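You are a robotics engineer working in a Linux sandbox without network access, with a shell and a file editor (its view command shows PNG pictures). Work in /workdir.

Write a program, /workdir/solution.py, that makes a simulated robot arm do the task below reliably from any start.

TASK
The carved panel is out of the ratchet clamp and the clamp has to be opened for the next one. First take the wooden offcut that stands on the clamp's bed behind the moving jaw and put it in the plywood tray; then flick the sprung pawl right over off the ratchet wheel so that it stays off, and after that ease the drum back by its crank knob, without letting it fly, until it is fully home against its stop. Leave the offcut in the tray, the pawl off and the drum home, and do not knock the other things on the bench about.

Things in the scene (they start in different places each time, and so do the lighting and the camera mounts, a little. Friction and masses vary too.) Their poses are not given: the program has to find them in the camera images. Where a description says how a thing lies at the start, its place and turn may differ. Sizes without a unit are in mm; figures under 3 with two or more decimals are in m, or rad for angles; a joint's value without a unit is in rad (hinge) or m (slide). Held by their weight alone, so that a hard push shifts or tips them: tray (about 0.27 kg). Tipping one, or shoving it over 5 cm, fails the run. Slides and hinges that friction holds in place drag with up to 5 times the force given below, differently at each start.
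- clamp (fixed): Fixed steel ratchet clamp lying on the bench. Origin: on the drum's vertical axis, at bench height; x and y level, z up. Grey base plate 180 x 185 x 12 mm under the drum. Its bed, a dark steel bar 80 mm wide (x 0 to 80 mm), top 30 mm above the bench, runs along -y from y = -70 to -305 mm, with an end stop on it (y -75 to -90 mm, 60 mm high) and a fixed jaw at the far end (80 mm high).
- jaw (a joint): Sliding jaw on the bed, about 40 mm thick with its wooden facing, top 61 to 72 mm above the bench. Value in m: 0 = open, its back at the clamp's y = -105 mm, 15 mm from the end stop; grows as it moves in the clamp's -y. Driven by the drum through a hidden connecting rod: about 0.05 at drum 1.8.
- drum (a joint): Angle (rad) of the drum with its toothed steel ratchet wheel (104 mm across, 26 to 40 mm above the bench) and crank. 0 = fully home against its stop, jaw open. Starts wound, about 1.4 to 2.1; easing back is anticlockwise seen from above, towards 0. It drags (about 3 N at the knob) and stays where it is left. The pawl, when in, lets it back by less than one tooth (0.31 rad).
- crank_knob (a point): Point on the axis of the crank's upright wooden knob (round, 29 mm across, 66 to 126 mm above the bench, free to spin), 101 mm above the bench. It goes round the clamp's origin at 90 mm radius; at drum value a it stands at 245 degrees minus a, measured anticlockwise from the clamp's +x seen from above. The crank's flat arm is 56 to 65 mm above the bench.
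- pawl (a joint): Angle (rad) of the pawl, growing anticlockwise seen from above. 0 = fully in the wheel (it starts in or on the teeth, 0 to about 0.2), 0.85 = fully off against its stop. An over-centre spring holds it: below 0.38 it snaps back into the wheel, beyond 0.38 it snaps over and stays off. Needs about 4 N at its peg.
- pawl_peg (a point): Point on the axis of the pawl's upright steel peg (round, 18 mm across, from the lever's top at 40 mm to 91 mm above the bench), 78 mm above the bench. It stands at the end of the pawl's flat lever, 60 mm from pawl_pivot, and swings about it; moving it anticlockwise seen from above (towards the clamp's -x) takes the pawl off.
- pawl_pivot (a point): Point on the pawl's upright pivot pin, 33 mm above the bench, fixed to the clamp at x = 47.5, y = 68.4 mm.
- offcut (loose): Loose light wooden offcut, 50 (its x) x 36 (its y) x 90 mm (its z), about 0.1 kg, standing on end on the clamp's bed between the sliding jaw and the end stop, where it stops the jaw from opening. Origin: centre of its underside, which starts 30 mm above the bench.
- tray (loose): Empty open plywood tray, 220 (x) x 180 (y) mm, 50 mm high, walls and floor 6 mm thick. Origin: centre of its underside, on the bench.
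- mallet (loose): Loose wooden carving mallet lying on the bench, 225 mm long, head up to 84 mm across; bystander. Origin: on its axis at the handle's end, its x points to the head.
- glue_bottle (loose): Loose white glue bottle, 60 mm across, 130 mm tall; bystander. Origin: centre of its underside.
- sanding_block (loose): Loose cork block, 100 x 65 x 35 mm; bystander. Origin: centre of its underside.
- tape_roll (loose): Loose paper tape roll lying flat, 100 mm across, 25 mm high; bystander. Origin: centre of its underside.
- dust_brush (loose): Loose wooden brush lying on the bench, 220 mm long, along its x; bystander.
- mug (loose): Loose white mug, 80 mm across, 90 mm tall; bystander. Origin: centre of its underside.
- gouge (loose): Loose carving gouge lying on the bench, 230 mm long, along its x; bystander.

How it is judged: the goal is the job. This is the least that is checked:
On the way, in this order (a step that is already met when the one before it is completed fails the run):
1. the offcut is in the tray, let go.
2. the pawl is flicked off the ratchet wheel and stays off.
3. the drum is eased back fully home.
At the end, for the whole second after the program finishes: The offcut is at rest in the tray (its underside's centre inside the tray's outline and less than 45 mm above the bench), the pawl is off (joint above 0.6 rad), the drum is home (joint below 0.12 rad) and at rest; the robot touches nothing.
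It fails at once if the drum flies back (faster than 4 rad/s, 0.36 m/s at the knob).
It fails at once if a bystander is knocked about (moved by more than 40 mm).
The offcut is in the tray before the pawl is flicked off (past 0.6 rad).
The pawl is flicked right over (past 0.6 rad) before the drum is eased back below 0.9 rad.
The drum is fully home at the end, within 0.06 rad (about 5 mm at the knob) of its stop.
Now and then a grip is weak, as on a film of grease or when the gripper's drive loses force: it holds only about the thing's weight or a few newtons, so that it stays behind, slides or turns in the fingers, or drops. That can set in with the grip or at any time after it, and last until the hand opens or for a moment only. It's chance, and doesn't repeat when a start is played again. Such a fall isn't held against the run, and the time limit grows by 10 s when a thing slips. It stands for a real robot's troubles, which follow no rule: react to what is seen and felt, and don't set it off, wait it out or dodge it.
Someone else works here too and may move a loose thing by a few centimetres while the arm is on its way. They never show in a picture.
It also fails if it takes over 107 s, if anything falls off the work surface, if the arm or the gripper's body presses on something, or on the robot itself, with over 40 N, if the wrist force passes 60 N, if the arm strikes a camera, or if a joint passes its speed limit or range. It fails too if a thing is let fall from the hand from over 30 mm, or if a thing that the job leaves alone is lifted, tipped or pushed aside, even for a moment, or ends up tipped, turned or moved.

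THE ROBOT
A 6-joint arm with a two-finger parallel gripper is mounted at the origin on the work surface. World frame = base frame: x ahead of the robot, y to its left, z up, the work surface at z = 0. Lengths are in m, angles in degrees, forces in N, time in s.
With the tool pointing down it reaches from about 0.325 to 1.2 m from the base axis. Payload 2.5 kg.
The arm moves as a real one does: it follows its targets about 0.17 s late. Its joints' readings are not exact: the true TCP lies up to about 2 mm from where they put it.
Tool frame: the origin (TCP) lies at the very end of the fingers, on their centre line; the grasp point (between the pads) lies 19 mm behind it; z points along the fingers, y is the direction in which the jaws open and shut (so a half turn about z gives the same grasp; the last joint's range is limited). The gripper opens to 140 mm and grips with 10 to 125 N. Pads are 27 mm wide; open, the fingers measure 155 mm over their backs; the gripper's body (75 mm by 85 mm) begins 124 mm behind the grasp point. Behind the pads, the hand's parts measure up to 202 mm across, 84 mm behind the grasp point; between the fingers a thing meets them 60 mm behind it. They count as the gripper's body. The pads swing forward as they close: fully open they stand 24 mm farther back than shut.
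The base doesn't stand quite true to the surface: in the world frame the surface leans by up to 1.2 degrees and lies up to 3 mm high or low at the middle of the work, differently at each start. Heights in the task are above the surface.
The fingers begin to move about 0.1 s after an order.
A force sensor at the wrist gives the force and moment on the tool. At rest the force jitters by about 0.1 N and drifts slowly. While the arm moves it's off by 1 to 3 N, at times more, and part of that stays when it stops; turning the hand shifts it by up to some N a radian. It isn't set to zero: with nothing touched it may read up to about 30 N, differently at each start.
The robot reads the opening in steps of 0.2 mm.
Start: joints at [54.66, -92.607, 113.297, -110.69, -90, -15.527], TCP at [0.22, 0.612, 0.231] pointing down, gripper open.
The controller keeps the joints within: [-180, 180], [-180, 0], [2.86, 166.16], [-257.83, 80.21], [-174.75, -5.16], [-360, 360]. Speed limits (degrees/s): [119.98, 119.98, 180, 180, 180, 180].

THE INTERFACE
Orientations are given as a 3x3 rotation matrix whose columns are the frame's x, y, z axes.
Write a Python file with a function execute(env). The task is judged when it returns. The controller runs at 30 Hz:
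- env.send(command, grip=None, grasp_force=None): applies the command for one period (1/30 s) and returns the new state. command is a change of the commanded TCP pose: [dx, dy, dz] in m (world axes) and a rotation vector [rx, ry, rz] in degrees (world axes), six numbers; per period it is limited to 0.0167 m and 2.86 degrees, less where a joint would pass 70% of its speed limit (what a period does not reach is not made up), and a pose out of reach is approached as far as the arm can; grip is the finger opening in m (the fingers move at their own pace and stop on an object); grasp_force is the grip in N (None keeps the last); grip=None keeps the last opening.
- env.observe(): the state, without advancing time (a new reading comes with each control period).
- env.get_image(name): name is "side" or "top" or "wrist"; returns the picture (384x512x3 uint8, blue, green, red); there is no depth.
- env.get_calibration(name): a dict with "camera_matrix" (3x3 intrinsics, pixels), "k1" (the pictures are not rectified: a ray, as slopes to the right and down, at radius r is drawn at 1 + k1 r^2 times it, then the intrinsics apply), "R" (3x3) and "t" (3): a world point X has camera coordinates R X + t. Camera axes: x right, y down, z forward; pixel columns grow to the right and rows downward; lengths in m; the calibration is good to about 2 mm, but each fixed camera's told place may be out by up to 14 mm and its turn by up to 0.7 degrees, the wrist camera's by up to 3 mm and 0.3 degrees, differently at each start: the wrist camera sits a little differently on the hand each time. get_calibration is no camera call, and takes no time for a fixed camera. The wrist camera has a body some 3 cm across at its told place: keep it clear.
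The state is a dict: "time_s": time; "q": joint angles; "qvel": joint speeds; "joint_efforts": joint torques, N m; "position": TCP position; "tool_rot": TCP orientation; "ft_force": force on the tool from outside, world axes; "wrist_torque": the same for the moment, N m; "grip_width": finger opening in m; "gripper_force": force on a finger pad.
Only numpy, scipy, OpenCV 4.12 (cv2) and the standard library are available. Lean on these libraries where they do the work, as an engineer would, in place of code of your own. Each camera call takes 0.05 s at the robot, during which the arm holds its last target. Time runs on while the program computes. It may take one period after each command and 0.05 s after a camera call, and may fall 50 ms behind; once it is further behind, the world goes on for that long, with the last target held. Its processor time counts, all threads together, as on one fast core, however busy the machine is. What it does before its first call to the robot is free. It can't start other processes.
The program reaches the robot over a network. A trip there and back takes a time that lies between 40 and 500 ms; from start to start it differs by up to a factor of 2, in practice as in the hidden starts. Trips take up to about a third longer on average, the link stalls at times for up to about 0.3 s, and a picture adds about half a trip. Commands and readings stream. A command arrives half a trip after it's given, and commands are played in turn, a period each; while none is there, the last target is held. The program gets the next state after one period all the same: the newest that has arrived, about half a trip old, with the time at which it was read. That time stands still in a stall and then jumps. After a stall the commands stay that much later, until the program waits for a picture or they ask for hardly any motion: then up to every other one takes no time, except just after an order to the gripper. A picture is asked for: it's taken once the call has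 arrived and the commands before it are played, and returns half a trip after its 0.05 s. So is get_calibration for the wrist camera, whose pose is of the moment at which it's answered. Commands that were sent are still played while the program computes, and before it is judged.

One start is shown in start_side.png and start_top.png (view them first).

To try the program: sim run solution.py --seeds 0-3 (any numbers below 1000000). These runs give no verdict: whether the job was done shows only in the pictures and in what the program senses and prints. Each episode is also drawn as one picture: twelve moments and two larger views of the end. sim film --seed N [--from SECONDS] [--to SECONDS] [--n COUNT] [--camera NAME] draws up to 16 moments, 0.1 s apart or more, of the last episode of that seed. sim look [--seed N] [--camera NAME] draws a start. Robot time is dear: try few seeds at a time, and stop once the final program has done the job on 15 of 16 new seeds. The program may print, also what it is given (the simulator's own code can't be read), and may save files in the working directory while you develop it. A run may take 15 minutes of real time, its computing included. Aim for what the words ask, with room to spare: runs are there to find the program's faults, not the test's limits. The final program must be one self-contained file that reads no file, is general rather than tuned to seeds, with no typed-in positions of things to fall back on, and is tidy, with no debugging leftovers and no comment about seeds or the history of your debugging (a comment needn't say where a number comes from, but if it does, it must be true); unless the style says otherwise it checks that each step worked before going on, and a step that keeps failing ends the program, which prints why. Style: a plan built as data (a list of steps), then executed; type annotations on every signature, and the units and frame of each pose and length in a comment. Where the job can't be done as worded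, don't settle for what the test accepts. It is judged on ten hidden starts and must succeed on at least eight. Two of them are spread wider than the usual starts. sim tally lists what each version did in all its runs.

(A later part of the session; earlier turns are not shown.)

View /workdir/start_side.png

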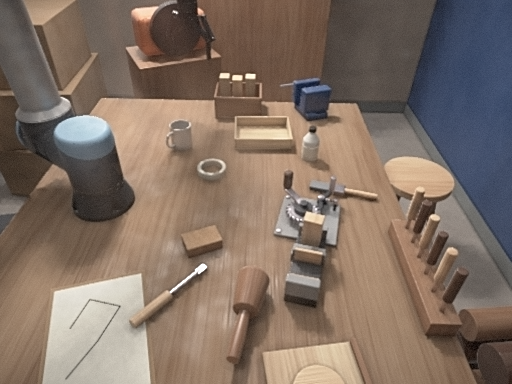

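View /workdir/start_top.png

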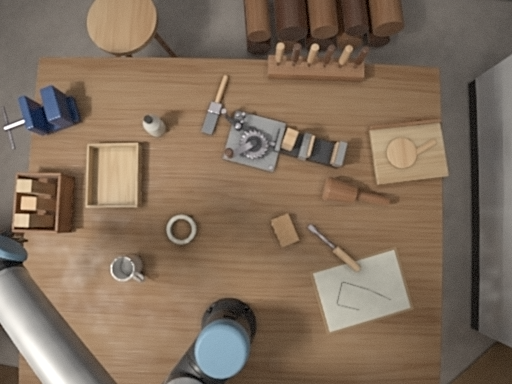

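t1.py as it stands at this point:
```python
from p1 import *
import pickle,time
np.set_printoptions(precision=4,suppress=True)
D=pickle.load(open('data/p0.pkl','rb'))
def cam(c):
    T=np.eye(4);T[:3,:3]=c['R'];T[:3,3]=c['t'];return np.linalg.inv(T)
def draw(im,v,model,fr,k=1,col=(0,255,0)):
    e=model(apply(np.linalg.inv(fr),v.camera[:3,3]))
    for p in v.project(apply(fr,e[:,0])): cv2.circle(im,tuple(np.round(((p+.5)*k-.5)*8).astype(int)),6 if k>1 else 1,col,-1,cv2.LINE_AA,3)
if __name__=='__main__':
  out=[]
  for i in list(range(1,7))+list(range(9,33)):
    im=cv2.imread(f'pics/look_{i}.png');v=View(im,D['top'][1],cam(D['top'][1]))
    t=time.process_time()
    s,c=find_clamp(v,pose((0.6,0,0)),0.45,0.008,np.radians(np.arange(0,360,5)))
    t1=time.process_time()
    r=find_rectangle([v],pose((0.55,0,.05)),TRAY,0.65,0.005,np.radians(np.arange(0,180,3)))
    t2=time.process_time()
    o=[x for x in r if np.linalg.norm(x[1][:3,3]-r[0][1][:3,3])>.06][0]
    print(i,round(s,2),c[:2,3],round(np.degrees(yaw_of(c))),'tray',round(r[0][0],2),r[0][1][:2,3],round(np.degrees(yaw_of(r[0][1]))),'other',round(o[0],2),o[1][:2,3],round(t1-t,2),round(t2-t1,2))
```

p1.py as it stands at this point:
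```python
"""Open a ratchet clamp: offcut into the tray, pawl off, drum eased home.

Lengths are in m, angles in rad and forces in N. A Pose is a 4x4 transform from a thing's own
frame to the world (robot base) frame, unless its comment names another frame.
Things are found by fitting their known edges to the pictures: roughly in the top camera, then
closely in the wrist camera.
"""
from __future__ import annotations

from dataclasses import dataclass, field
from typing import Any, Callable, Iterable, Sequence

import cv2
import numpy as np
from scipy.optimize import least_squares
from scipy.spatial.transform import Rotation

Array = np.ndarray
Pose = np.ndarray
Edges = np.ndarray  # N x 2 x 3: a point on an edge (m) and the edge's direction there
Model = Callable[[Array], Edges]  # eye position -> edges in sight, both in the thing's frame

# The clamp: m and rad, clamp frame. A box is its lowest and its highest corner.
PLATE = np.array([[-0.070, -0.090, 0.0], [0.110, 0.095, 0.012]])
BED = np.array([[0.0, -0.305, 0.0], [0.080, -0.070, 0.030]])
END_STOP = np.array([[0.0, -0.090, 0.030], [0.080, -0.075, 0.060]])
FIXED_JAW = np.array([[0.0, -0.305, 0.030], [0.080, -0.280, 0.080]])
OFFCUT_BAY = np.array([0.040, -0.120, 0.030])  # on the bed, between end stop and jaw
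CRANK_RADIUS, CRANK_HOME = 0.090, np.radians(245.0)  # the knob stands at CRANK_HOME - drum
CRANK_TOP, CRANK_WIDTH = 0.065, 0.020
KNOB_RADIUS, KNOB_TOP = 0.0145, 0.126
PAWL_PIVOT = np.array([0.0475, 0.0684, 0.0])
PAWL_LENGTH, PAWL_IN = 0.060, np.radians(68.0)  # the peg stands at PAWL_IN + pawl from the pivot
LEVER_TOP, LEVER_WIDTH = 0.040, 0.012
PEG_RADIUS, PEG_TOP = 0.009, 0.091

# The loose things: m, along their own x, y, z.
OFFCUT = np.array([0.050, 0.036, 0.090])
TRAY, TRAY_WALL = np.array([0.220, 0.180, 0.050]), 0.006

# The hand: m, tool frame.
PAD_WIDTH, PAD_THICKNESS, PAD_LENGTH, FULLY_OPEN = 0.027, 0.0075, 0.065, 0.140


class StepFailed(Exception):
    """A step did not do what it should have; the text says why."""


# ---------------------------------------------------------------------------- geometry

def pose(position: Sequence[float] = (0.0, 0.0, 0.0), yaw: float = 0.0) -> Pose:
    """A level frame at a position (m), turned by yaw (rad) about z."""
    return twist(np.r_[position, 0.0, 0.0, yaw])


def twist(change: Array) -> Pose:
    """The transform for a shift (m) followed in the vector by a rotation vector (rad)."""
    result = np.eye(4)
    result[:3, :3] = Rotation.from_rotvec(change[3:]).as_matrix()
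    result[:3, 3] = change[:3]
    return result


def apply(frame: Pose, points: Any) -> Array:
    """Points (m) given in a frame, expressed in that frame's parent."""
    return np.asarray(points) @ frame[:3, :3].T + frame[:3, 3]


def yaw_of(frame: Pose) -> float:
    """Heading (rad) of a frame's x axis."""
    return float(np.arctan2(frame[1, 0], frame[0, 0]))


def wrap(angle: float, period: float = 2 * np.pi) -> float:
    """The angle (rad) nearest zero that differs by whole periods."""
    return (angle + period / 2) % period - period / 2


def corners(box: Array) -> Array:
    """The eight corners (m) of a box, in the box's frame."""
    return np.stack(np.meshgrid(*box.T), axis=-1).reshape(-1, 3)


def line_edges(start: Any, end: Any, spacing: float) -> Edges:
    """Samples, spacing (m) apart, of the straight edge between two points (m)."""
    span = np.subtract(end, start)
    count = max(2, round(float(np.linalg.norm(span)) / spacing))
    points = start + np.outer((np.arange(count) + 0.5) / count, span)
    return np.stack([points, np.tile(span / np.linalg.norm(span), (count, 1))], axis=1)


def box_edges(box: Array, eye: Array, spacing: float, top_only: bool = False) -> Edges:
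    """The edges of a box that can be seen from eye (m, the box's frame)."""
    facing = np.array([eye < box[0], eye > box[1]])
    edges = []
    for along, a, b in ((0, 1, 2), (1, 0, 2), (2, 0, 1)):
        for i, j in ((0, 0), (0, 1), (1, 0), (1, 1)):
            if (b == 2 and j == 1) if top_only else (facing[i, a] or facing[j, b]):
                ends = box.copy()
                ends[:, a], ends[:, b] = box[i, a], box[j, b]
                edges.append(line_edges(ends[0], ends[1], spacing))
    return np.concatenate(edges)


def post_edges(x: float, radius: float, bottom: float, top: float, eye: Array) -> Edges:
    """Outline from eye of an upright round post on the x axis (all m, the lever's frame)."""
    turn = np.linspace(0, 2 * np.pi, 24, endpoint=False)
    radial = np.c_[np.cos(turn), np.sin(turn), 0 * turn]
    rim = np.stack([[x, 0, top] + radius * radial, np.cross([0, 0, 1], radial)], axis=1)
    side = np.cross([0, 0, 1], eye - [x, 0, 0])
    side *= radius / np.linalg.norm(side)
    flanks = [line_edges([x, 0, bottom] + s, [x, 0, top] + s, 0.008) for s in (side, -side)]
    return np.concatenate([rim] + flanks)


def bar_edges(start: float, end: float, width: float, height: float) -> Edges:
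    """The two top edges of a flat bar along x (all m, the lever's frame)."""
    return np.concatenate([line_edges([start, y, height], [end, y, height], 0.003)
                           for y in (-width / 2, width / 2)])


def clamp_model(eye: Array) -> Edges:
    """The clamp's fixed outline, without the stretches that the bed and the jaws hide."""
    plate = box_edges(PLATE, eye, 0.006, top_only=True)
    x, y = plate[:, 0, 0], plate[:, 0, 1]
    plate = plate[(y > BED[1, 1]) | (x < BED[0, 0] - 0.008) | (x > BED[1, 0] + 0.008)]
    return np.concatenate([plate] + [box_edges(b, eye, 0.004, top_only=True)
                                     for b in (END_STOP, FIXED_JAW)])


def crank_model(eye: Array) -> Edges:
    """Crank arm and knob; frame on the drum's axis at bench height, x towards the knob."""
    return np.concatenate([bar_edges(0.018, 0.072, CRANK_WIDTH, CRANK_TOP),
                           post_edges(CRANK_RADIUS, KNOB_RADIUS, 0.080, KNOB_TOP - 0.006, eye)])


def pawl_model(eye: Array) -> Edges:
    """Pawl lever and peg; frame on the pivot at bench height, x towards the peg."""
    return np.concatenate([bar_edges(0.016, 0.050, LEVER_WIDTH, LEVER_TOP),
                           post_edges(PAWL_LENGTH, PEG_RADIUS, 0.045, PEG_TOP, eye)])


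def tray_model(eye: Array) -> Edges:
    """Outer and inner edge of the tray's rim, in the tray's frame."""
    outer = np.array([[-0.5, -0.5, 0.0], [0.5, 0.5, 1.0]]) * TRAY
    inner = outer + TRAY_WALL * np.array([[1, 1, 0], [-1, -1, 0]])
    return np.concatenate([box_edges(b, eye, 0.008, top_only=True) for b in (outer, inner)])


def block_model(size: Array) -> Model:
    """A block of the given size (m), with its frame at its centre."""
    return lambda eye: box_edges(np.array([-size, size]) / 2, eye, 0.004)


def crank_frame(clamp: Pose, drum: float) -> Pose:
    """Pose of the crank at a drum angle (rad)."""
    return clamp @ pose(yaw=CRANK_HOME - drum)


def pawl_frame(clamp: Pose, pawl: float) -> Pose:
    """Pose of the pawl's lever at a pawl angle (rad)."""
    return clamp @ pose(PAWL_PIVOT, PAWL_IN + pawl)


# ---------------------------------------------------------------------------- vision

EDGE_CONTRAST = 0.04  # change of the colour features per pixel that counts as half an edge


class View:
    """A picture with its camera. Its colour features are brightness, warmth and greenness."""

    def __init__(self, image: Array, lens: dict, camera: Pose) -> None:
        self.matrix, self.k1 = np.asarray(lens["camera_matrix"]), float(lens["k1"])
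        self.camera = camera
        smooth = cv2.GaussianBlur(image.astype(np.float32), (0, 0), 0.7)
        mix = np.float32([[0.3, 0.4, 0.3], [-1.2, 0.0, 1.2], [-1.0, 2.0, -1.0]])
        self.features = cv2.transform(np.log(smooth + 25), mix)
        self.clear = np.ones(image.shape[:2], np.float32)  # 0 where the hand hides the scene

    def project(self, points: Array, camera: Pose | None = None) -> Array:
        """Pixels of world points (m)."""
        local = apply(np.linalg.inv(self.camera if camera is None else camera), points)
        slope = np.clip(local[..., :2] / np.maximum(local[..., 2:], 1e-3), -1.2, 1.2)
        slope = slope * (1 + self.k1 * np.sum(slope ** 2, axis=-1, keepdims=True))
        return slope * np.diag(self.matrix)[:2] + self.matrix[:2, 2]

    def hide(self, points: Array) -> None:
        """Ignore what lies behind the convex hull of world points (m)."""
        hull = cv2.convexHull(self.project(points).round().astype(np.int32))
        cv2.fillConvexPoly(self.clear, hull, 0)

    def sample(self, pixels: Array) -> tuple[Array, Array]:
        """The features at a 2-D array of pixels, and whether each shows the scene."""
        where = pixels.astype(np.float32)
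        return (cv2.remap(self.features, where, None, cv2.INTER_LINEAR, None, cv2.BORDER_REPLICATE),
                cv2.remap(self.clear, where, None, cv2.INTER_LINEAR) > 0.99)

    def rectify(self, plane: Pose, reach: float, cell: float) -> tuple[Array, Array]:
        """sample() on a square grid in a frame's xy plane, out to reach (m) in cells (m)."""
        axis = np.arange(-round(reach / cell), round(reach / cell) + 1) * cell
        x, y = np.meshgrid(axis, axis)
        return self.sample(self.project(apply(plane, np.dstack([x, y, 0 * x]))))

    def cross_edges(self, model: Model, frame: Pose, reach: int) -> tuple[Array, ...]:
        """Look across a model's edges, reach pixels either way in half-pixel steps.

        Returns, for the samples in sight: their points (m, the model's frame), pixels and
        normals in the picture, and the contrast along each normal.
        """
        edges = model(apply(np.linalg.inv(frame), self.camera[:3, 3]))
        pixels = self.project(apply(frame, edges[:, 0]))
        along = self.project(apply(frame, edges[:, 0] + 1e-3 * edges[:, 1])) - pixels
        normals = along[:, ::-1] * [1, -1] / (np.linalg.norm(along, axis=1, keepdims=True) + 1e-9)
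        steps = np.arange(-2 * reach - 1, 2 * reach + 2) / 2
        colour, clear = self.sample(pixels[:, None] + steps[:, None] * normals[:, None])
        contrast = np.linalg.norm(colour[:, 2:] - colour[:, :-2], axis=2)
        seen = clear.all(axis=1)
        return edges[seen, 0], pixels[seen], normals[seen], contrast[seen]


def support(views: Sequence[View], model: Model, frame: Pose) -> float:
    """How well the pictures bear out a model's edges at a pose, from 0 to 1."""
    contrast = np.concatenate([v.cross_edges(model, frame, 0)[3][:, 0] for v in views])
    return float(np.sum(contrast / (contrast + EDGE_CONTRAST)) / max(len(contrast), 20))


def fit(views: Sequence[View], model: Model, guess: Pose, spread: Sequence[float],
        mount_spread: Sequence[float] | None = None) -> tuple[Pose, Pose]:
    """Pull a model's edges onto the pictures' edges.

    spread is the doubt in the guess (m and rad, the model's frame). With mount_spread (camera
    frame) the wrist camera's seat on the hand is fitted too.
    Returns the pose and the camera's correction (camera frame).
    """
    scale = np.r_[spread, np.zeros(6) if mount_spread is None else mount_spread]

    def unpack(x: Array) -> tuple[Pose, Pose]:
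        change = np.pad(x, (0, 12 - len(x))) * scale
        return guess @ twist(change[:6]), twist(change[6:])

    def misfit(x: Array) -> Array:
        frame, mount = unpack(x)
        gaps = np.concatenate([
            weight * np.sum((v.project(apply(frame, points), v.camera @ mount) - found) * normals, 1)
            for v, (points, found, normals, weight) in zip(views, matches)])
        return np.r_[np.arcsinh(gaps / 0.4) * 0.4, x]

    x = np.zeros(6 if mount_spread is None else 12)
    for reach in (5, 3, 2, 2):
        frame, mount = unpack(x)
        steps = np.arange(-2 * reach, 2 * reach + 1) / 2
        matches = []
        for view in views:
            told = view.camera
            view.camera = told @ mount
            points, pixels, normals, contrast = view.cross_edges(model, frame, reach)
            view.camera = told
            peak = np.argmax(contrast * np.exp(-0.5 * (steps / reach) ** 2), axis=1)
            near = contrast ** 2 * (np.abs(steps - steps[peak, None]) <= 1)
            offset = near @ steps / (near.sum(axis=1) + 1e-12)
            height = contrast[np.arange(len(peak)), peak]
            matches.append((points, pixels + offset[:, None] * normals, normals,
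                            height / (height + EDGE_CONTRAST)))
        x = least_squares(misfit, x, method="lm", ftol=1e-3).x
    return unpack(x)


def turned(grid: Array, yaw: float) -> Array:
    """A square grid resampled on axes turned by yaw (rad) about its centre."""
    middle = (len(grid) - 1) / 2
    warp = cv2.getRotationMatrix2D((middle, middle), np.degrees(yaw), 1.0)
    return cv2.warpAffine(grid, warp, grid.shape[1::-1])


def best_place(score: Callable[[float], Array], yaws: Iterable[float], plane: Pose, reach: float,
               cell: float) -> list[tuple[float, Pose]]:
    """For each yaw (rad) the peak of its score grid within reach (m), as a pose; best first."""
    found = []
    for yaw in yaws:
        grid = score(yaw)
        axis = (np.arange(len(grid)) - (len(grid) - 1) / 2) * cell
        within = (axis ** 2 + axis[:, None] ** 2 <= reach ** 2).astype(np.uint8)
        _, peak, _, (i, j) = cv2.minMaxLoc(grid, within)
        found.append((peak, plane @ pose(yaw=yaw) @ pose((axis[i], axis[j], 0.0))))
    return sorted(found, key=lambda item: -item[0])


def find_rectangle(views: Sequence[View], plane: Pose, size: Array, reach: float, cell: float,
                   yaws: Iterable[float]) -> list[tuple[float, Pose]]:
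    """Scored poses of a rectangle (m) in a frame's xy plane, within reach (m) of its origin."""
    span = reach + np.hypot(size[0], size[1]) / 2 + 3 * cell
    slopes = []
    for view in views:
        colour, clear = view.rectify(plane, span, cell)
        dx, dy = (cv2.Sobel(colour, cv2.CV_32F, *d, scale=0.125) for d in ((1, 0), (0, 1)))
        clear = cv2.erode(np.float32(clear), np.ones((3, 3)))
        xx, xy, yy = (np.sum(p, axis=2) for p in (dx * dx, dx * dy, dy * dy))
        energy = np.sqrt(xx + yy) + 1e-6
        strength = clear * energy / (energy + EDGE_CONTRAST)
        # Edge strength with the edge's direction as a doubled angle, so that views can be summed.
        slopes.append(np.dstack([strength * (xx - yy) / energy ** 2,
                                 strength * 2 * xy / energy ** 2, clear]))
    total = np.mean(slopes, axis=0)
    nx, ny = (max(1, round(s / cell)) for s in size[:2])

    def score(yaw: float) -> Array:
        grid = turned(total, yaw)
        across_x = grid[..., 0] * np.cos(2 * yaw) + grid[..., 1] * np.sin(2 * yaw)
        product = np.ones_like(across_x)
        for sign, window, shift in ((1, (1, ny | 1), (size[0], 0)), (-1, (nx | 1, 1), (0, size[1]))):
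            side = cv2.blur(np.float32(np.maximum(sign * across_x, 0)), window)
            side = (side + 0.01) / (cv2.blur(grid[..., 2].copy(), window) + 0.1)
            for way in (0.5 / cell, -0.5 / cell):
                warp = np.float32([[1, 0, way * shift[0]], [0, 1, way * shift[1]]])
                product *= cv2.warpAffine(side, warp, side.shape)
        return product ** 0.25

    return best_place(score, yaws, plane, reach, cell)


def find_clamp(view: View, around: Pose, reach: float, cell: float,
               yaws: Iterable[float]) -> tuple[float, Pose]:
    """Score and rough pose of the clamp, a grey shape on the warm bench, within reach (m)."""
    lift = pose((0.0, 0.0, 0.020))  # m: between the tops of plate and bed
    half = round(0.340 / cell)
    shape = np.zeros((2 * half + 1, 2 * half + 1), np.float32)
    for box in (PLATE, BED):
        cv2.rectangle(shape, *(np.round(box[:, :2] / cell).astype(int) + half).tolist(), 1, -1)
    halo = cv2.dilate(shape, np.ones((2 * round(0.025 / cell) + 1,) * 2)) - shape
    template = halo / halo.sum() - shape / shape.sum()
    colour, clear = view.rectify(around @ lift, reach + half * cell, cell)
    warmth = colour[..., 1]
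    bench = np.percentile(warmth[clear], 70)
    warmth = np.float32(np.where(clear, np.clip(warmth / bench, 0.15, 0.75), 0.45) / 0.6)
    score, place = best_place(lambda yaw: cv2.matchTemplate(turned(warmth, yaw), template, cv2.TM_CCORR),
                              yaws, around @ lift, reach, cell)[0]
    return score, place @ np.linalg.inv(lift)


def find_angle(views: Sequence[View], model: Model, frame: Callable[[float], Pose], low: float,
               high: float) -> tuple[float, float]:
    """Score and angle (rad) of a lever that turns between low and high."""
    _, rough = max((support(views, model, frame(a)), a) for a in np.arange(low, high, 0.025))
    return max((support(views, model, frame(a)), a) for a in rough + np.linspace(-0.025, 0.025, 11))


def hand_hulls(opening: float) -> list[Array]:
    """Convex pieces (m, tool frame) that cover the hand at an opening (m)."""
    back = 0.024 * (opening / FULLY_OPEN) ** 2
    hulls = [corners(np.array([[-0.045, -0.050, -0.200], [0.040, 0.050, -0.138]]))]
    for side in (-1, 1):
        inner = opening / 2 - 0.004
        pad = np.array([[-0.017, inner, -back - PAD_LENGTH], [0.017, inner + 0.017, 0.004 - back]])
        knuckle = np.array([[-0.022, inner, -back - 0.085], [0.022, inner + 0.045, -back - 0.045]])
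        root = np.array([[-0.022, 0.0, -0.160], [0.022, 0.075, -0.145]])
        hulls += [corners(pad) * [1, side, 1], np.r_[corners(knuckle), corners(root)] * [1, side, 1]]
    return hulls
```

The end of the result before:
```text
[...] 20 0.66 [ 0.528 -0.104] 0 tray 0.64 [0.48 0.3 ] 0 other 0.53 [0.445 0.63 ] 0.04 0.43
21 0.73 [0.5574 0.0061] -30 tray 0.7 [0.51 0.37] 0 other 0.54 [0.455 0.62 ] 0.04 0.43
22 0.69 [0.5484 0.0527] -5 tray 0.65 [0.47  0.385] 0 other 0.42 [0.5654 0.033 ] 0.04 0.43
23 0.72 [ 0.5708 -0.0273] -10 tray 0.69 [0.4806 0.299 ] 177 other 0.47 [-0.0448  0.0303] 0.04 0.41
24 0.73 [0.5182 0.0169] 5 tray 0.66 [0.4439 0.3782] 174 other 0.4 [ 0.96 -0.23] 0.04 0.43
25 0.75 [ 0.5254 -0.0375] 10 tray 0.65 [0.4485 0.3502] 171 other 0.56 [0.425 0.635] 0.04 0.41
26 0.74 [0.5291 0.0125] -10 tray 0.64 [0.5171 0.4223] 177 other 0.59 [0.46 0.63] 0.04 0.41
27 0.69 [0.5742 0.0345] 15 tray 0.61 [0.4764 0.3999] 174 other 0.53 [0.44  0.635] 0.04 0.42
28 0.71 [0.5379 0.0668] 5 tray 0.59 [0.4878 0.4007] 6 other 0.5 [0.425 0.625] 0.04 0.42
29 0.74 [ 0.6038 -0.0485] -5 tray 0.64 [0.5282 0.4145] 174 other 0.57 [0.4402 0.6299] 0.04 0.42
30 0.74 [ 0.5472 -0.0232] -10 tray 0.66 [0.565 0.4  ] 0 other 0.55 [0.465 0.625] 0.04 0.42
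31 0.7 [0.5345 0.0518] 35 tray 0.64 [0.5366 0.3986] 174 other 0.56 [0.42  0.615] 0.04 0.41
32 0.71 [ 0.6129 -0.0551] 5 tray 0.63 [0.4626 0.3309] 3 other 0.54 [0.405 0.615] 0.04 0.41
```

```bash
cd /workdir; python3 - <<'E'
s=open('p1.py').read()
s=s.replace('''        self.clear = np.ones(image.shape[:2], np.float32)  # 0 where the hand hides the scene
''','''        self.clear = np.ones(image.shape[:2], np.float32)  # 0 where the hand hides the scene
        some = self.features[::4, ::4].reshape(-1, 3)
        self.bench = np.median(some[some[:, 1] >= np.median(some[:, 1])], axis=0)

    def paleness(self, colour: Array) -> Array:
        """1 for the features of wood as light as the bench or lighter, 0 for dark or grey ones."""
        light = np.clip(1 + 2.5 * (colour[..., 0] - self.bench[0]), 0, 1)
        return light * np.clip(3 * colour[..., 1] / self.bench[1] - 0.6, 0, 1)
''')
s=s.replace('''    """Scored poses of a rectangle (m) in a frame's xy plane, within reach (m) of its origin."""''','''    """Scored poses of a pale wooden rectangle (m) in a frame's xy plane, within reach (m)."""''')
s=s.replace('''strength * 2 * xy / energy ** 2, clear]))''','''strength * 2 * xy / energy ** 2, clear,
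                                 clear * view.paleness(colour)]))''')
s=s.replace('''        return product ** 0.25
''','''        inside = cv2.blur(grid, (nx | 1, ny | 1))
        return product ** 0.25 * inside[..., 3] / (inside[..., 2] + 0.02)
''')
s=s.replace('''    warmth = colour[..., 1]
    bench = np.percentile(warmth[clear], 70)
    warmth = np.float32(np.where(clear, np.clip(warmth / bench, 0.15, 0.75), 0.45) / 0.6)
''','''    warmth = np.clip(colour[..., 1] / view.bench[1], 0.15, 0.75)
    warmth = np.float32(np.where(clear, warmth, 0.45) / 0.6)
''')
open('p1.py','w').write(s)
E
python3 t1.py | awk '{print}' | cut -c1-110
cat > p2.py <<'E'

# ---------------------------------------------------------------------------- the arm

PERIOD = 1 / 30  # s
ARM_LAG = 0.25  # s, from a target's arrival to the force that it causes being read
TRAVEL_SPEED, TURN_SPEED = 0.30, 1.0  # m/s, rad/s, on average over a move
NEAREST_REACH = 0.340  # m from the base axis
YAW_RANGE = (-2.4, 4.9)  # rad: hand headings that leave the last joint room
DOWN = np.diag([1.0, -1.0, -1.0, 1.0])  # turns a level frame into a tool frame pointing down
Spot = np.ndarray  # a hand pose pointing down: TCP x, y, z (m) and heading of tool x (rad), world


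def camera_pose(calibration: dict) -> Pose:
    """Pose of a camera from its calibration."""
    inverse = np.eye(4)
    inverse[:3, :3], inverse[:3, 3] = calibration["R"], calibration["t"]
    return np.linalg.inv(inverse)


def never() -> bool:
    """The stop condition of a move that is always run to its end."""
    return False


class Arm:
    """Moves the downward-pointing hand and takes pictures."""

    def __init__(self, env: Any) -> None:
        self.env = env
        self.state = env.observe()
        self.target: Spot = np.r_[self.state["position"], yaw_of(self.tool())]
        self.start: Spot = self.target.copy()
        self.lens = env.get_calibration("wrist")
        self.mount = np.linalg.inv(self.tool()) @ camera_pose(self.lens)  # camera, tool frame
        self.trip = 0.0  # s, over the network and back; timed at each picture

    def tool(self) -> Pose:
        """The tool's pose as last read."""
        result = pose(self.state["position"])
        result[:3, :3] = self.state["tool_rot"]
        return result

    def force(self) -> Array:
        """The wrist force (N, world axes) as last read, with the sensor's unknown offset."""
        return np.asarray(self.state["ft_force"])

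    def heading(self, yaw: float, period: float = np.pi, then: float = 0.0) -> float:
        """The nearest heading (rad) equivalent to yaw that leaves room to turn on by then."""
        options = [a for a in wrap(yaw, period) + period * np.arange(-2, 3)
                   if YAW_RANGE[0] < a and a + then < YAW_RANGE[1]]
        return min(options, key=lambda a: abs(a - self.target[3]))

    def step(self, spot: Spot) -> None:
        """Command one period's motion."""
        change = spot - self.target
        self.state = self.env.send([*change[:3], 0.0, 0.0, np.degrees(change[3])])
        self.target = spot.copy()

    def rest(self, seconds: float) -> Array:
        """Hold still; returns the mean wrist force (N, world axes) over the time."""
        forces = []
        for _ in range(max(1, round(seconds / PERIOD))):
            self.step(self.target)
            forces.append(self.force())
        return np.mean(forces, axis=0)

    def settle(self) -> None:
        """Wait until the readings show the arm at rest, and go on from where it then is."""
        for _ in range(round((1.0 + 2 * self.trip) / PERIOD)):
            self.step(self.target)
            gap = np.r_[self.state["position"], yaw_of(self.tool())] - self.target
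            gap[3] = wrap(gap[3])
            if np.all(np.abs(gap) < [4e-4, 4e-4, 4e-4, 2e-3]) and self.is_still():
                return
        if np.any(np.abs(gap) > [0.004, 0.004, 0.004, 0.02]) and self.is_still():
            self.target = self.target + gap

    def is_still(self) -> bool:
        """Whether the last reading shows no joint moving."""
        return bool(np.max(np.abs(self.state["qvel"])) < 0.6)

    def follow(self, path: Callable[[float], Spot], seconds: float,
               stop: Callable[[], bool] = never, ramp: float = 0.35) -> bool:
        """Run along path(0..1), speeding up and down for ramp (s); True if stop() ended it."""
        count = max(4, round((seconds + ramp) / PERIOD))
        middle = (np.arange(count) + 0.5) * PERIOD
        rate = np.sin(np.pi / 2 * np.minimum(1, np.minimum(middle, middle[::-1]) / ramp)) ** 2
        for share in np.cumsum(rate) / rate.sum():
            self.step(path(share))
            if stop():
                return True
        return False

    def move(self, goal: Spot, speed: float = TRAVEL_SPEED, stop: Callable[[], bool] = never) -> bool:
        """Go straight to goal at up to speed (m/s); True if stop() ended the move."""
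        origin, change = self.target, goal - self.target
        seconds = max(np.linalg.norm(change[:3]) / speed, abs(change[3]) / TURN_SPEED)
        return self.follow(lambda share: origin + share * change, seconds, stop)

    def move_to_height(self, z: float, speed: float = 0.15, stop: Callable[[], bool] = never) -> bool:
        """Go straight up or down to world height z (m)."""
        return self.move(np.r_[self.target[:2], z, self.target[3]], speed, stop)

    def feeling_speed(self, overrun: float) -> float:
        """The speed (m/s) at which the hand stops within overrun (m) of a first touch."""
        return overrun / (self.trip + ARM_LAG)

    def set_fingers(self, opening: float, grip: float | None = None) -> None:
        """Order an opening (m) and a grip force (N) without waiting for the fingers."""
        self.state = self.env.send([0.0] * 6, grip=opening, grasp_force=grip)

    def await_fingers(self) -> float:
        """Wait until the fingers have stopped; returns their opening (m)."""
        self.rest(0.25 + 1.4 * self.trip)
        readings = {}
        for _ in range(round(3.0 / PERIOD)):
            self.step(self.target)
            readings[self.state["time_s"]] = self.state["grip_width"]
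            last = list(readings.values())[-5:]
            if len(last) == 5 and np.ptp(last) < 5e-4:
                break
        return self.state["grip_width"]

    def picture(self, name: str) -> Array:
        """Take a picture at rest, and time the network by it."""
        self.settle()
        before = self.env.observe()["time_s"]
        image = self.env.get_image(name)
        self.state = self.env.observe()
        trip = max(0.04, (self.state["time_s"] - before - 0.05) / 1.5)
        self.trip = 0.7 * self.trip + 0.3 * trip if self.trip else trip
        return image

    def look_from_top(self) -> View:
        """A view from the fixed top camera."""
        lens = self.env.get_calibration("top")
        return View(self.picture("top"), lens, camera_pose(lens))

    def look(self) -> View:
        """A view from the wrist camera, with the hand masked out."""
        image = self.picture("wrist")
        view = View(image, self.lens, self.tool() @ self.mount)
        for hull in hand_hulls(self.state["grip_width"]):
            view.hide(apply(self.tool(), hull))
        return view

    def look_at(self, point: Array, yaw: float, z: float) -> View:
        """Bring a world point (m) into the clear part of the wrist picture, from TCP height z."""
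        xy = point[:2] - 0.045 * np.array([np.cos(yaw), np.sin(yaw)])
        xy *= max(1.0, NEAREST_REACH / np.linalg.norm(xy))
        if self.target[2] < SAFE_HEIGHT:
            self.move_to_height(SAFE_HEIGHT)
        self.move(np.r_[xy, z, yaw])
        return self.look()


# ---------------------------------------------------------------------------- the job

SAFE_HEIGHT, SURVEY_HEIGHT = 0.170, 0.230  # m, world: TCP heights clear of everything
BENCH_MIDDLE = (0.55, 0.0, 0.0)  # m, world: centre of the search in the top picture
GRIP_FORCE, STIFF_FINGERS = 18.0, 60.0  # N


@dataclass
class Block:
    """The offcut as seen: frame at its centre, size (m) along that frame's axes."""
    frame: Pose
    size: Array

    def corners(self) -> Array:
        """Its corners (m, world)."""
        return apply(self.frame, corners(np.array([-self.size, self.size]) / 2))


@dataclass
class Job:
    """The arm and what is known of the scene."""
    arm: Arm
    overview: View | None = None  # the top picture before anything was moved
    clamp: Pose = field(default_factory=pose)
    tray: Pose = field(default_factory=pose)
    offcut: Block | None = None  # where it is expected next; None when it has been lost
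    drum: float = np.nan  # rad
    pawl: float = np.nan  # rad


def require(condition: Any, reason: str) -> None:
    """Fail the current step unless the condition holds."""
    if not condition:
        raise StepFailed(reason)


def on_bench(job: Job, point: Array, height: float = 0.0, yaw: float = 0.0) -> Pose:
    """A frame parallel to the bench, height (m) above it at a world point, with a world yaw."""
    x, y, _ = apply(np.linalg.inv(job.clamp), point)
    return job.clamp @ pose((x, y, height), yaw - yaw_of(job.clamp))


def survey(job: Job) -> None:
    """Find the clamp and the tray roughly, in the top picture."""
    job.overview = job.arm.look_from_top()
    score, job.clamp = find_clamp(job.overview, pose(BENCH_MIDDLE), 0.50, 0.008,
                                  np.radians(np.arange(0, 360, 5)))
    require(score > 0.45, "no clamp in the top picture")
    rim = pose((0.0, 0.0, TRAY[2]))
    score, found = find_rectangle([job.overview], pose(BENCH_MIDDLE) @ rim, TRAY, 0.62, 0.005,
                                  np.radians(np.arange(0, 180, 4)))[0]
    require(score > 0.30, "no tray in the top picture")
    job.tray = found @ np.linalg.inv(rim)


def measure_clamp(job: Job) -> None:
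    """Fit the clamp, and the wrist camera's seat, to two views a quarter turn apart."""
    arm, yaw = job.arm, wrap(yaw_of(job.clamp))
    views = [arm.look_at(apply(job.clamp, (0.020, -0.085, 0.0)), arm.heading(yaw), SURVEY_HEIGHT)]
    score, rough = find_clamp(views[0], job.clamp, 0.060, 0.002, yaw_steps(8, 1))
    require(score > 0.45, "the clamp is not where the top picture put it")
    views.append(arm.look_at(apply(rough, (0.020, -0.010, 0.0)),
                             arm.heading(yaw + np.pi / 2, 2 * np.pi), SURVEY_HEIGHT))
    clamp, _ = fit(views[:1], clamp_model, rough, [0.005, 0.005, 0.006, 0.010, 0.010, 0.020])
    job.clamp, correction = fit(views, clamp_model, clamp, [0.005, 0.005, 0.006, 0.010, 0.010, 0.020],
                                [0.002, 0.002, 0.001, 0.003, 0.003, 0.003])
    for view in views:
        view.camera = view.camera @ correction
    require(support(views, clamp_model, job.clamp) > 0.45, "the clamp's outline does not fit")
    arm.mount = arm.mount @ correction
    job.offcut = Block(job.clamp @ pose(OFFCUT_BAY + [0.0, 0.0, OFFCUT[2] / 2]), OFFCUT)


def yaw_steps(limit: float, step: float) -> Array:
    """Angles (rad) from -limit to limit in steps, both given in degrees."""
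    return np.radians(np.arange(-limit, limit + step / 2, step))


def measure_tray(job: Job, view: View) -> None:
    """Find the tray again in a wrist view; it may have been moved."""
    rim = on_bench(job, job.tray[:3, 3], TRAY[2], yaw_of(job.tray))
    score, found = find_rectangle([view], rim, TRAY, 0.090, 0.003, yaw_steps(30, 2))[0]
    require(score > 0.25, "the tray is not in sight")
    job.tray, _ = fit([view], tray_model, found @ pose((0.0, 0.0, -TRAY[2])),
                      [0.005, 0.005, 0.0005, 0.001, 0.001, 0.030])


def spot_offcut(views: Sequence[View], expected: Block, reach: float) -> tuple[float, Block]:
    """Score and pose of the offcut resting as expected, but up to reach (m) away and turned."""
    top = pose((0.0, 0.0, expected.size[2] / 2))
    model = block_model(expected.size)
    found = find_rectangle(views, expected.frame @ top, expected.size, reach, 0.0012, yaw_steps(88, 4))
    score, face = found[0]
    frame, _ = fit(views, model, face @ np.linalg.inv(top), [0.003, 0.003, 0.001, 0.005, 0.005, 0.05])
    return score, Block(frame, expected.size)


def pick_offcut(job: Job) -> None:
    arm = job.arm
    arm.set_fingers(0.100, GRIP_FORCE)
    for _ in range(3):
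        b = job.offcut
        top = b.corners()[:, 2].max()
        yaw = arm.heading(yaw_of(b.frame) + np.pi / 2)
        arm.move(np.r_[b.frame[:2, 3], top + 0.035, yaw])
        score, job.offcut = spot_offcut([arm.look()], b, 0.045)
        print('offcut', score, apply(np.linalg.inv(job.clamp), job.offcut.frame[:3, 3]))
        require(score > 0.3, "no offcut")
        if np.linalg.norm(job.offcut.frame[:3, 3] - b.frame[:3, 3]) < 0.015:
            break
    b = job.offcut
    yaw = arm.heading(yaw_of(b.frame) + np.pi / 2)
    arm.move(np.r_[b.frame[:2, 3], top + 0.015, yaw], 0.1)
    arm.move_to_height(top - 0.044, 0.08)
    arm.set_fingers(0.0, GRIP_FORCE)
    width = arm.await_fingers()
    print('width', width)
    require(abs(width - b.size[0]) < 0.008, "missed")
    hang = arm.target[2] - b.corners()[:, 2].min()
    lost = lambda: arm.state["grip_width"] < 0.025
    require(not arm.move_to_height(0.160 + hang, 0.12, lost), "lost")
    require(not arm.move(np.r_[job.tray[:2, 3], arm.target[2:]], 0.25, lost), "lost")
    measure_tray(job, arm.look())
    floor = job.tray[2, 3] + TRAY_WALL + hang
    require(not arm.move(np.r_[job.tray[:2, 3], floor + 0.100, yaw], 0.15, lost), "lost")
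    require(not arm.move_to_height(floor + 0.045, 0.12, lost), "lost")
    arm.settle()
    zero = arm.rest(0.15)
    touch = lambda: arm.force()[2] - zero[2] > 5
    arm.move_to_height(floor + 0.006, 0.03, touch) or arm.move_to_height(floor - 0.006, 0.008, touch)
    arm.settle()
    print('placed', arm.target[2] - floor, arm.force() - zero)
    arm.set_fingers(0.085)
    arm.await_fingers()
    job.offcut = Block(on_bench(job, arm.target[:3], TRAY_WALL + b.size[2] / 2, yaw_of(b.frame)), b.size)
    arm.move_to_height(SAFE_HEIGHT)
    score, job.offcut = spot_offcut([arm.look()], job.offcut, 0.045)
    print('in tray', score, apply(np.linalg.inv(job.tray), job.offcut.frame[:3, 3]))


def measure_levers(job: Job) -> None:
    """Read the pawl's and the drum's angles from a wrist view."""
    arm = job.arm
    view = arm.look_at(apply(job.clamp, (-0.005, 0.045, 0.0)), arm.target[3], 0.200)
    pawl_score, job.pawl = find_angle([view], pawl_model, lambda a: pawl_frame(job.clamp, a), -0.2, 1.1)
    drum_score, job.drum = find_angle([view], crank_model, lambda a: crank_frame(job.clamp, a), -0.2, 2.6)
    print('levers', pawl_score, job.pawl, drum_score, job.drum)
    require(min(pawl_score, drum_score) > 0.3, "the pawl or the crank is not in sight")


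def flick_pawl(job: Job) -> None:
    """Push the peg round with the backs of the shut fingers until the spring takes it over."""
    arm = job.arm
    arm.set_fingers(0.0, STIFF_FINGERS)
    measure_levers(job)
    first, last = job.pawl - 0.17, 0.64
    yaw = arm.heading(yaw_of(pawl_frame(job.clamp, first)), then=last - first)

    def path(share: float) -> Spot:
        behind_peg = (PAWL_LENGTH, -PEG_RADIUS - PAD_THICKNESS, 0.066)  # m, the lever's frame
        turn = share * (last - first)
        return np.r_[apply(pawl_frame(job.clamp, first + turn), behind_peg), yaw + turn]

    arm.move(path(0) + [0, 0, 0.085, 0])
    arm.move(path(0), 0.08)
    arm.settle()
    zero = arm.rest(0.15)
    jammed = arm.follow(path, 1.8, lambda: np.linalg.norm(arm.force() - zero) > 25)
    arm.move_to_height(SAFE_HEIGHT)
    measure_levers(job)
    require(job.pawl > 0.7, "pawl")


def ease_drum(job: Job) -> None:
    """Take the knob loosely between the pads and lead it round until the stop is felt."""
    arm = job.arm
    arm.set_fingers(0.055, STIFF_FINGERS)
    wound = job.drum
    yaw = arm.heading(yaw_of(crank_frame(job.clamp, wound)), then=wound + 0.2)

    def at(drum: float) -> Spot:
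        return np.r_[apply(crank_frame(job.clamp, drum), (CRANK_RADIUS, 0.0, 0.084)), yaw + wound - drum]

    arm.move(at(wound) + [0, 0, 0.075, 0])
    arm.move(at(wound), 0.08)
    arm.set_fingers(0.034)
    arm.await_fingers()
    zero = arm.rest(0.15)
    arm.follow(lambda s: at(wound + s * (0.06 - wound)), wound / 0.45, lambda: np.linalg.norm(arm.force() - zero) > 35)
    arm.settle()
    zero = arm.rest(0.15)
    hit = arm.follow(lambda s: at(0.06 - s * 0.22), 0.22 * CRANK_RADIUS / arm.feeling_speed(0.0015), lambda: np.linalg.norm(arm.force() - zero) > 12)
    arm.settle()
    print('hit', hit, yaw + wound - arm.target[3], arm.force() - zero, arm.trip)
    arm.set_fingers(0.055)
    arm.await_fingers()
    arm.move_to_height(SAFE_HEIGHT)
    measure_levers(job)


def execute(env: Any) -> None:
    job = Job(Arm(env))
    for f in (survey, measure_clamp, pick_offcut, flick_pawl, ease_drum):
        f(job)
        print(f.__name__, job.arm.state['time_s'])
E
cat > hooks.py <<'E'

import pickle, os, traceback
np.set_printoptions(precision=4, suppress=True)
_LOG={'views':[],'states':[]}
_execute=execute
_vinit=View.__init__
def _vi(self,image,lens,camera):
    _vinit(self,image,lens,camera); _LOG['views'].append(dict(image=image,lens=lens,camera=camera.copy(),clear=self.clear,state=_ARM[0].state,job={k:getattr(_JOB[0],k) for k in ('clamp','tray','drum','pawl')}))
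View.__init__=_vi
_ARM=[];_JOB=[]
_jinit=Job.__init__
def _ji(self,arm): _jinit(self,arm);_ARM.append(arm);_JOB.append(self)
Job.__init__=_ji
class _Env:
    def __init__(s,e): s.e=e
    def __getattr__(s,k): return getattr(s.e,k)
    def send(s,*a,**k):
        r=s.e.send(*a,**k)
        if _ARM: _LOG['states'].append((r['time_s'],*r['position'],*r['ft_force'],r['grip_width'],r['gripper_force'],*_ARM[0].target))
        return r
def execute(env):
    try: _execute(_Env(env))
    except Exception: print(traceback.format_exc())
    _LOG['job']={k:getattr(_JOB[0],k) for k in ('clamp','tray','drum','pawl')}
    import hashlib
    n='data/r%s.pkl'%hashlib.md5(np.asarray(_LOG['views'][0]['camera']).tobytes()).hexdigest()[:4]
    print('saved',n); pickle.dump(_LOG,open(n,'wb'))
E
cat p1.py p2.py hooks.py > dev.py; sim run dev.py --seeds 0
```

```text
1 0.73 [0.5921 0.1395] -10 tray 0.55 [0.4545 0.4201] 171 other 0.42 [ 0.614  -0.6277] 0.04 0.44
2 0.73 [0.5986 0.0079] 10 tray 0.69 [0.465 0.28 ] 0 other 0.37 [ 0.6132 -0.6228] 0.04 0.46
3 0.68 [ 0.5931 -0.105 ] 5 tray 0.64 [0.4152 0.2957] 174 other 0.36 [ 0.5959 -0.5884] 0.04 0.39
4 0.7 [ 0.5519 -0.0925] 5 tray 0.55 [0.61  0.325] 0 other 0.28 [ 0.0789 -0.2126] 0.04 0.39
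5 0.69 [ 0.5843 -0.0738] 20 tray 0.56 [0.585 0.31 ] 0 other 0.36 [ 0.5926 -0.6441] 0.04 0.42
6 0.73 [0.5512 0.0846] -5 tray 0.63 [0.507  0.3432] 3 other 0.35 [ 0.6231 -0.6212] 0.04 0.45
9 0.73 [0.5002 0.0395] 5 tray 0.62 [0.465 0.31 ] 0 other 0.35 [ 0.596  -0.6286] 0.03 0.43
10 0.72 [0.576 0.12 ] 0 tray 0.63 [0.57 0.38] 0 other 0.31 [ 0.0915 -0.1997] 0.03 0.41
11 0.73 [0.584 0.128] 0 tray 0.65 [0.3712 0.3556] 174 other 0.35 [ 0.5913 -0.5839] 0.04 0.42
12 0.68 [ 0.4964 -0.0468] -15 tray 0.55 [0.4333 0.2565] 177 other 0.39 [ 0.6181 -0.622 ] 0.03 0.44
13 0.71 [0.5639 0.045 ] 5 tray 0.58 [0.5031 0.3479] 177 other 0.38 [ 0.6153 -0.6216] 0.04 0.42
14 0.7 [ 0.484  -0.0783] -25 tray 0.67 [0.5  0.32] 0 other 0.38 [ 0.6075 -0.6425] 0.04 0.43
15 0.74 [0.5041 0.1293] 10 tray 0.65 [0.505 0.44 ] 0 other 0.38 [ 0.6054 -0.6226] 0.03 0.44
16 0.71 [0.512 0.16 ] 0 tray 0.62 [0.4275 0.4092] 171 other 0.38 [ 0.6219 -0.636 ] 0.04 0.43
17 0.73 [ 0.6227 -0.0865] 25 tray 0.63 [0.545 0.27 ] 0 other 0.4 [ 0.6164 -0.6315] 0.04 0.42
18 0.71 [ 0.5799 -0.0464] -5 tray 0.56 [0.4592 0.3374] 6 other 0.36 [ 0.6124 -0.642 ] 0.03 0.45
19 0.71 [0.5893 0.0144] 10 tray 0.62 [0.4017 0.3112] 6 other 0.4 [ 0.6065 -0.6441] 0.04 0.46
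20 0.66 [ 0.528 -0.104] 0 tray 0.61 [0.48  0.305] 0 other 0.31 [0.505 0.105] 0.04 0.45
21 0.73 [0.5574 0.0061] -30 tray 0.69 [0.51 0.37] 0 other 0.29 [ 0.1264 -0.1963] 0.04 0.45
22 0.69 [0.5484 0.0527] -5 tray 0.62 [0.47  0.385] 0 other 0.38 [ 0.6025 -0.6194] 0.04 0.43
23 0.72 [ 0.5708 -0.0273] -10 tray 0.66 [0.4806 0.299 ] 177 other 0.36 [ 0.6161 -0.5813] 0.04 0.45
24 0.73 [0.5182 0.0169] 5 tray 0.63 [0.4439 0.3782] 174 other 0.37 [ 0.6067 -0.6137] 0.04 0.45
25 0.75 [ 0.5254 -0.0375] 10 tray 0.62 [0.4485 0.3502] 171 other 0.29 [ 0.6179 -0.6464] 0.04 0.46
26 0.74 [0.5291 0.0125] -10 tray 0.62 [0.5171 0.4223] 177 other 0.38 [ 0.6114 -0.632 ] 0.04 0.48
27 0.69 [0.5742 0.0345] 15 tray 0.58 [0.4764 0.3999] 174 other 0.31 [0.605 0.58 ] 0.04 0.46
28 0.71 [0.5379 0.0668] 5 tray 0.53 [0.4878 0.4007] 6 other 0.4 [ 0.6387 -0.6238] 0.04 0.45
29 0.74 [ 0.6038 -0.0485] -5 tray 0.61 [0.5282 0.4145] 174 other 0.34 [ 0.5983 -0.6033] 0.04 0.48
30 0.74 [ 0.5472 -0.0232] -10 tray 0.63 [0.565 0.4  ] 0 other 0.37 [ 0.6179 -0.6464] 0.04 0.48
31 0.7 [0.5345 0.0518] 35 tray 0.61 [0.5366 0.3986] 174 other 0.42 [ 0.5916 -0.6464] 0.04 0.48
32 0.71 [ 0.6129 -0.0551] 5 tray 0.6 [0.4725 0.3314] 3 other 0.24 [ 0.6164 -0.6333] 0.04 0.46
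seed 0: ran (34.58 s, 0.74 s of it while the program computed)
  peaks (forces smoothed over 0.04 s; joint_speed as a share of its limit): {'wrist_N': 37.53, 'joint_speed': 0.39}
  printed:
    survey 0.2917
    measure_clamp 6.45
    offcut 0.5813926016433625 [ 0.0436 -0.1144  0.0756]
    width 0.049693
    placed -0.0049827738614543135 [-9.8744 -6.0041 37.1684]
    in tray 0.4601324348527149 [-0.0015 -0.0018  0.0502]
    pick_offcut 22.975
    levers 0.6732091307640076 -0.04000000000000005 0.7042107582092285 1.7499999999999996
    levers 0.7466981410980225 0.6949999999999997 0.7176952362060547 1.7499999999999996
    Traceback (most recent call last):
      File "/workdir/dev.py", line 750, in execute
        try: _execute(_Env(env))
             ~~~~~~~~^^^^^^^^^^^
      File "/workdir/dev.py", line 727, in execute
        f(job)
        ~^^^^^
      File "/workdir/dev.py", line 694, in flick_pawl
        require(job.pawl > 0.7, "pawl")
        ~~~~~~~^^^^^^^^^^^^^^^^^^^^^^^^
      File "/workdir/dev.py", line 557, in require
        raise StepFailed(reason)
    program.StepFailed: pawl
    
    saved data/r4dfd.pkl
seed 0 drawn, picture: /workdir/pics/film_2_0.png
1 run
```

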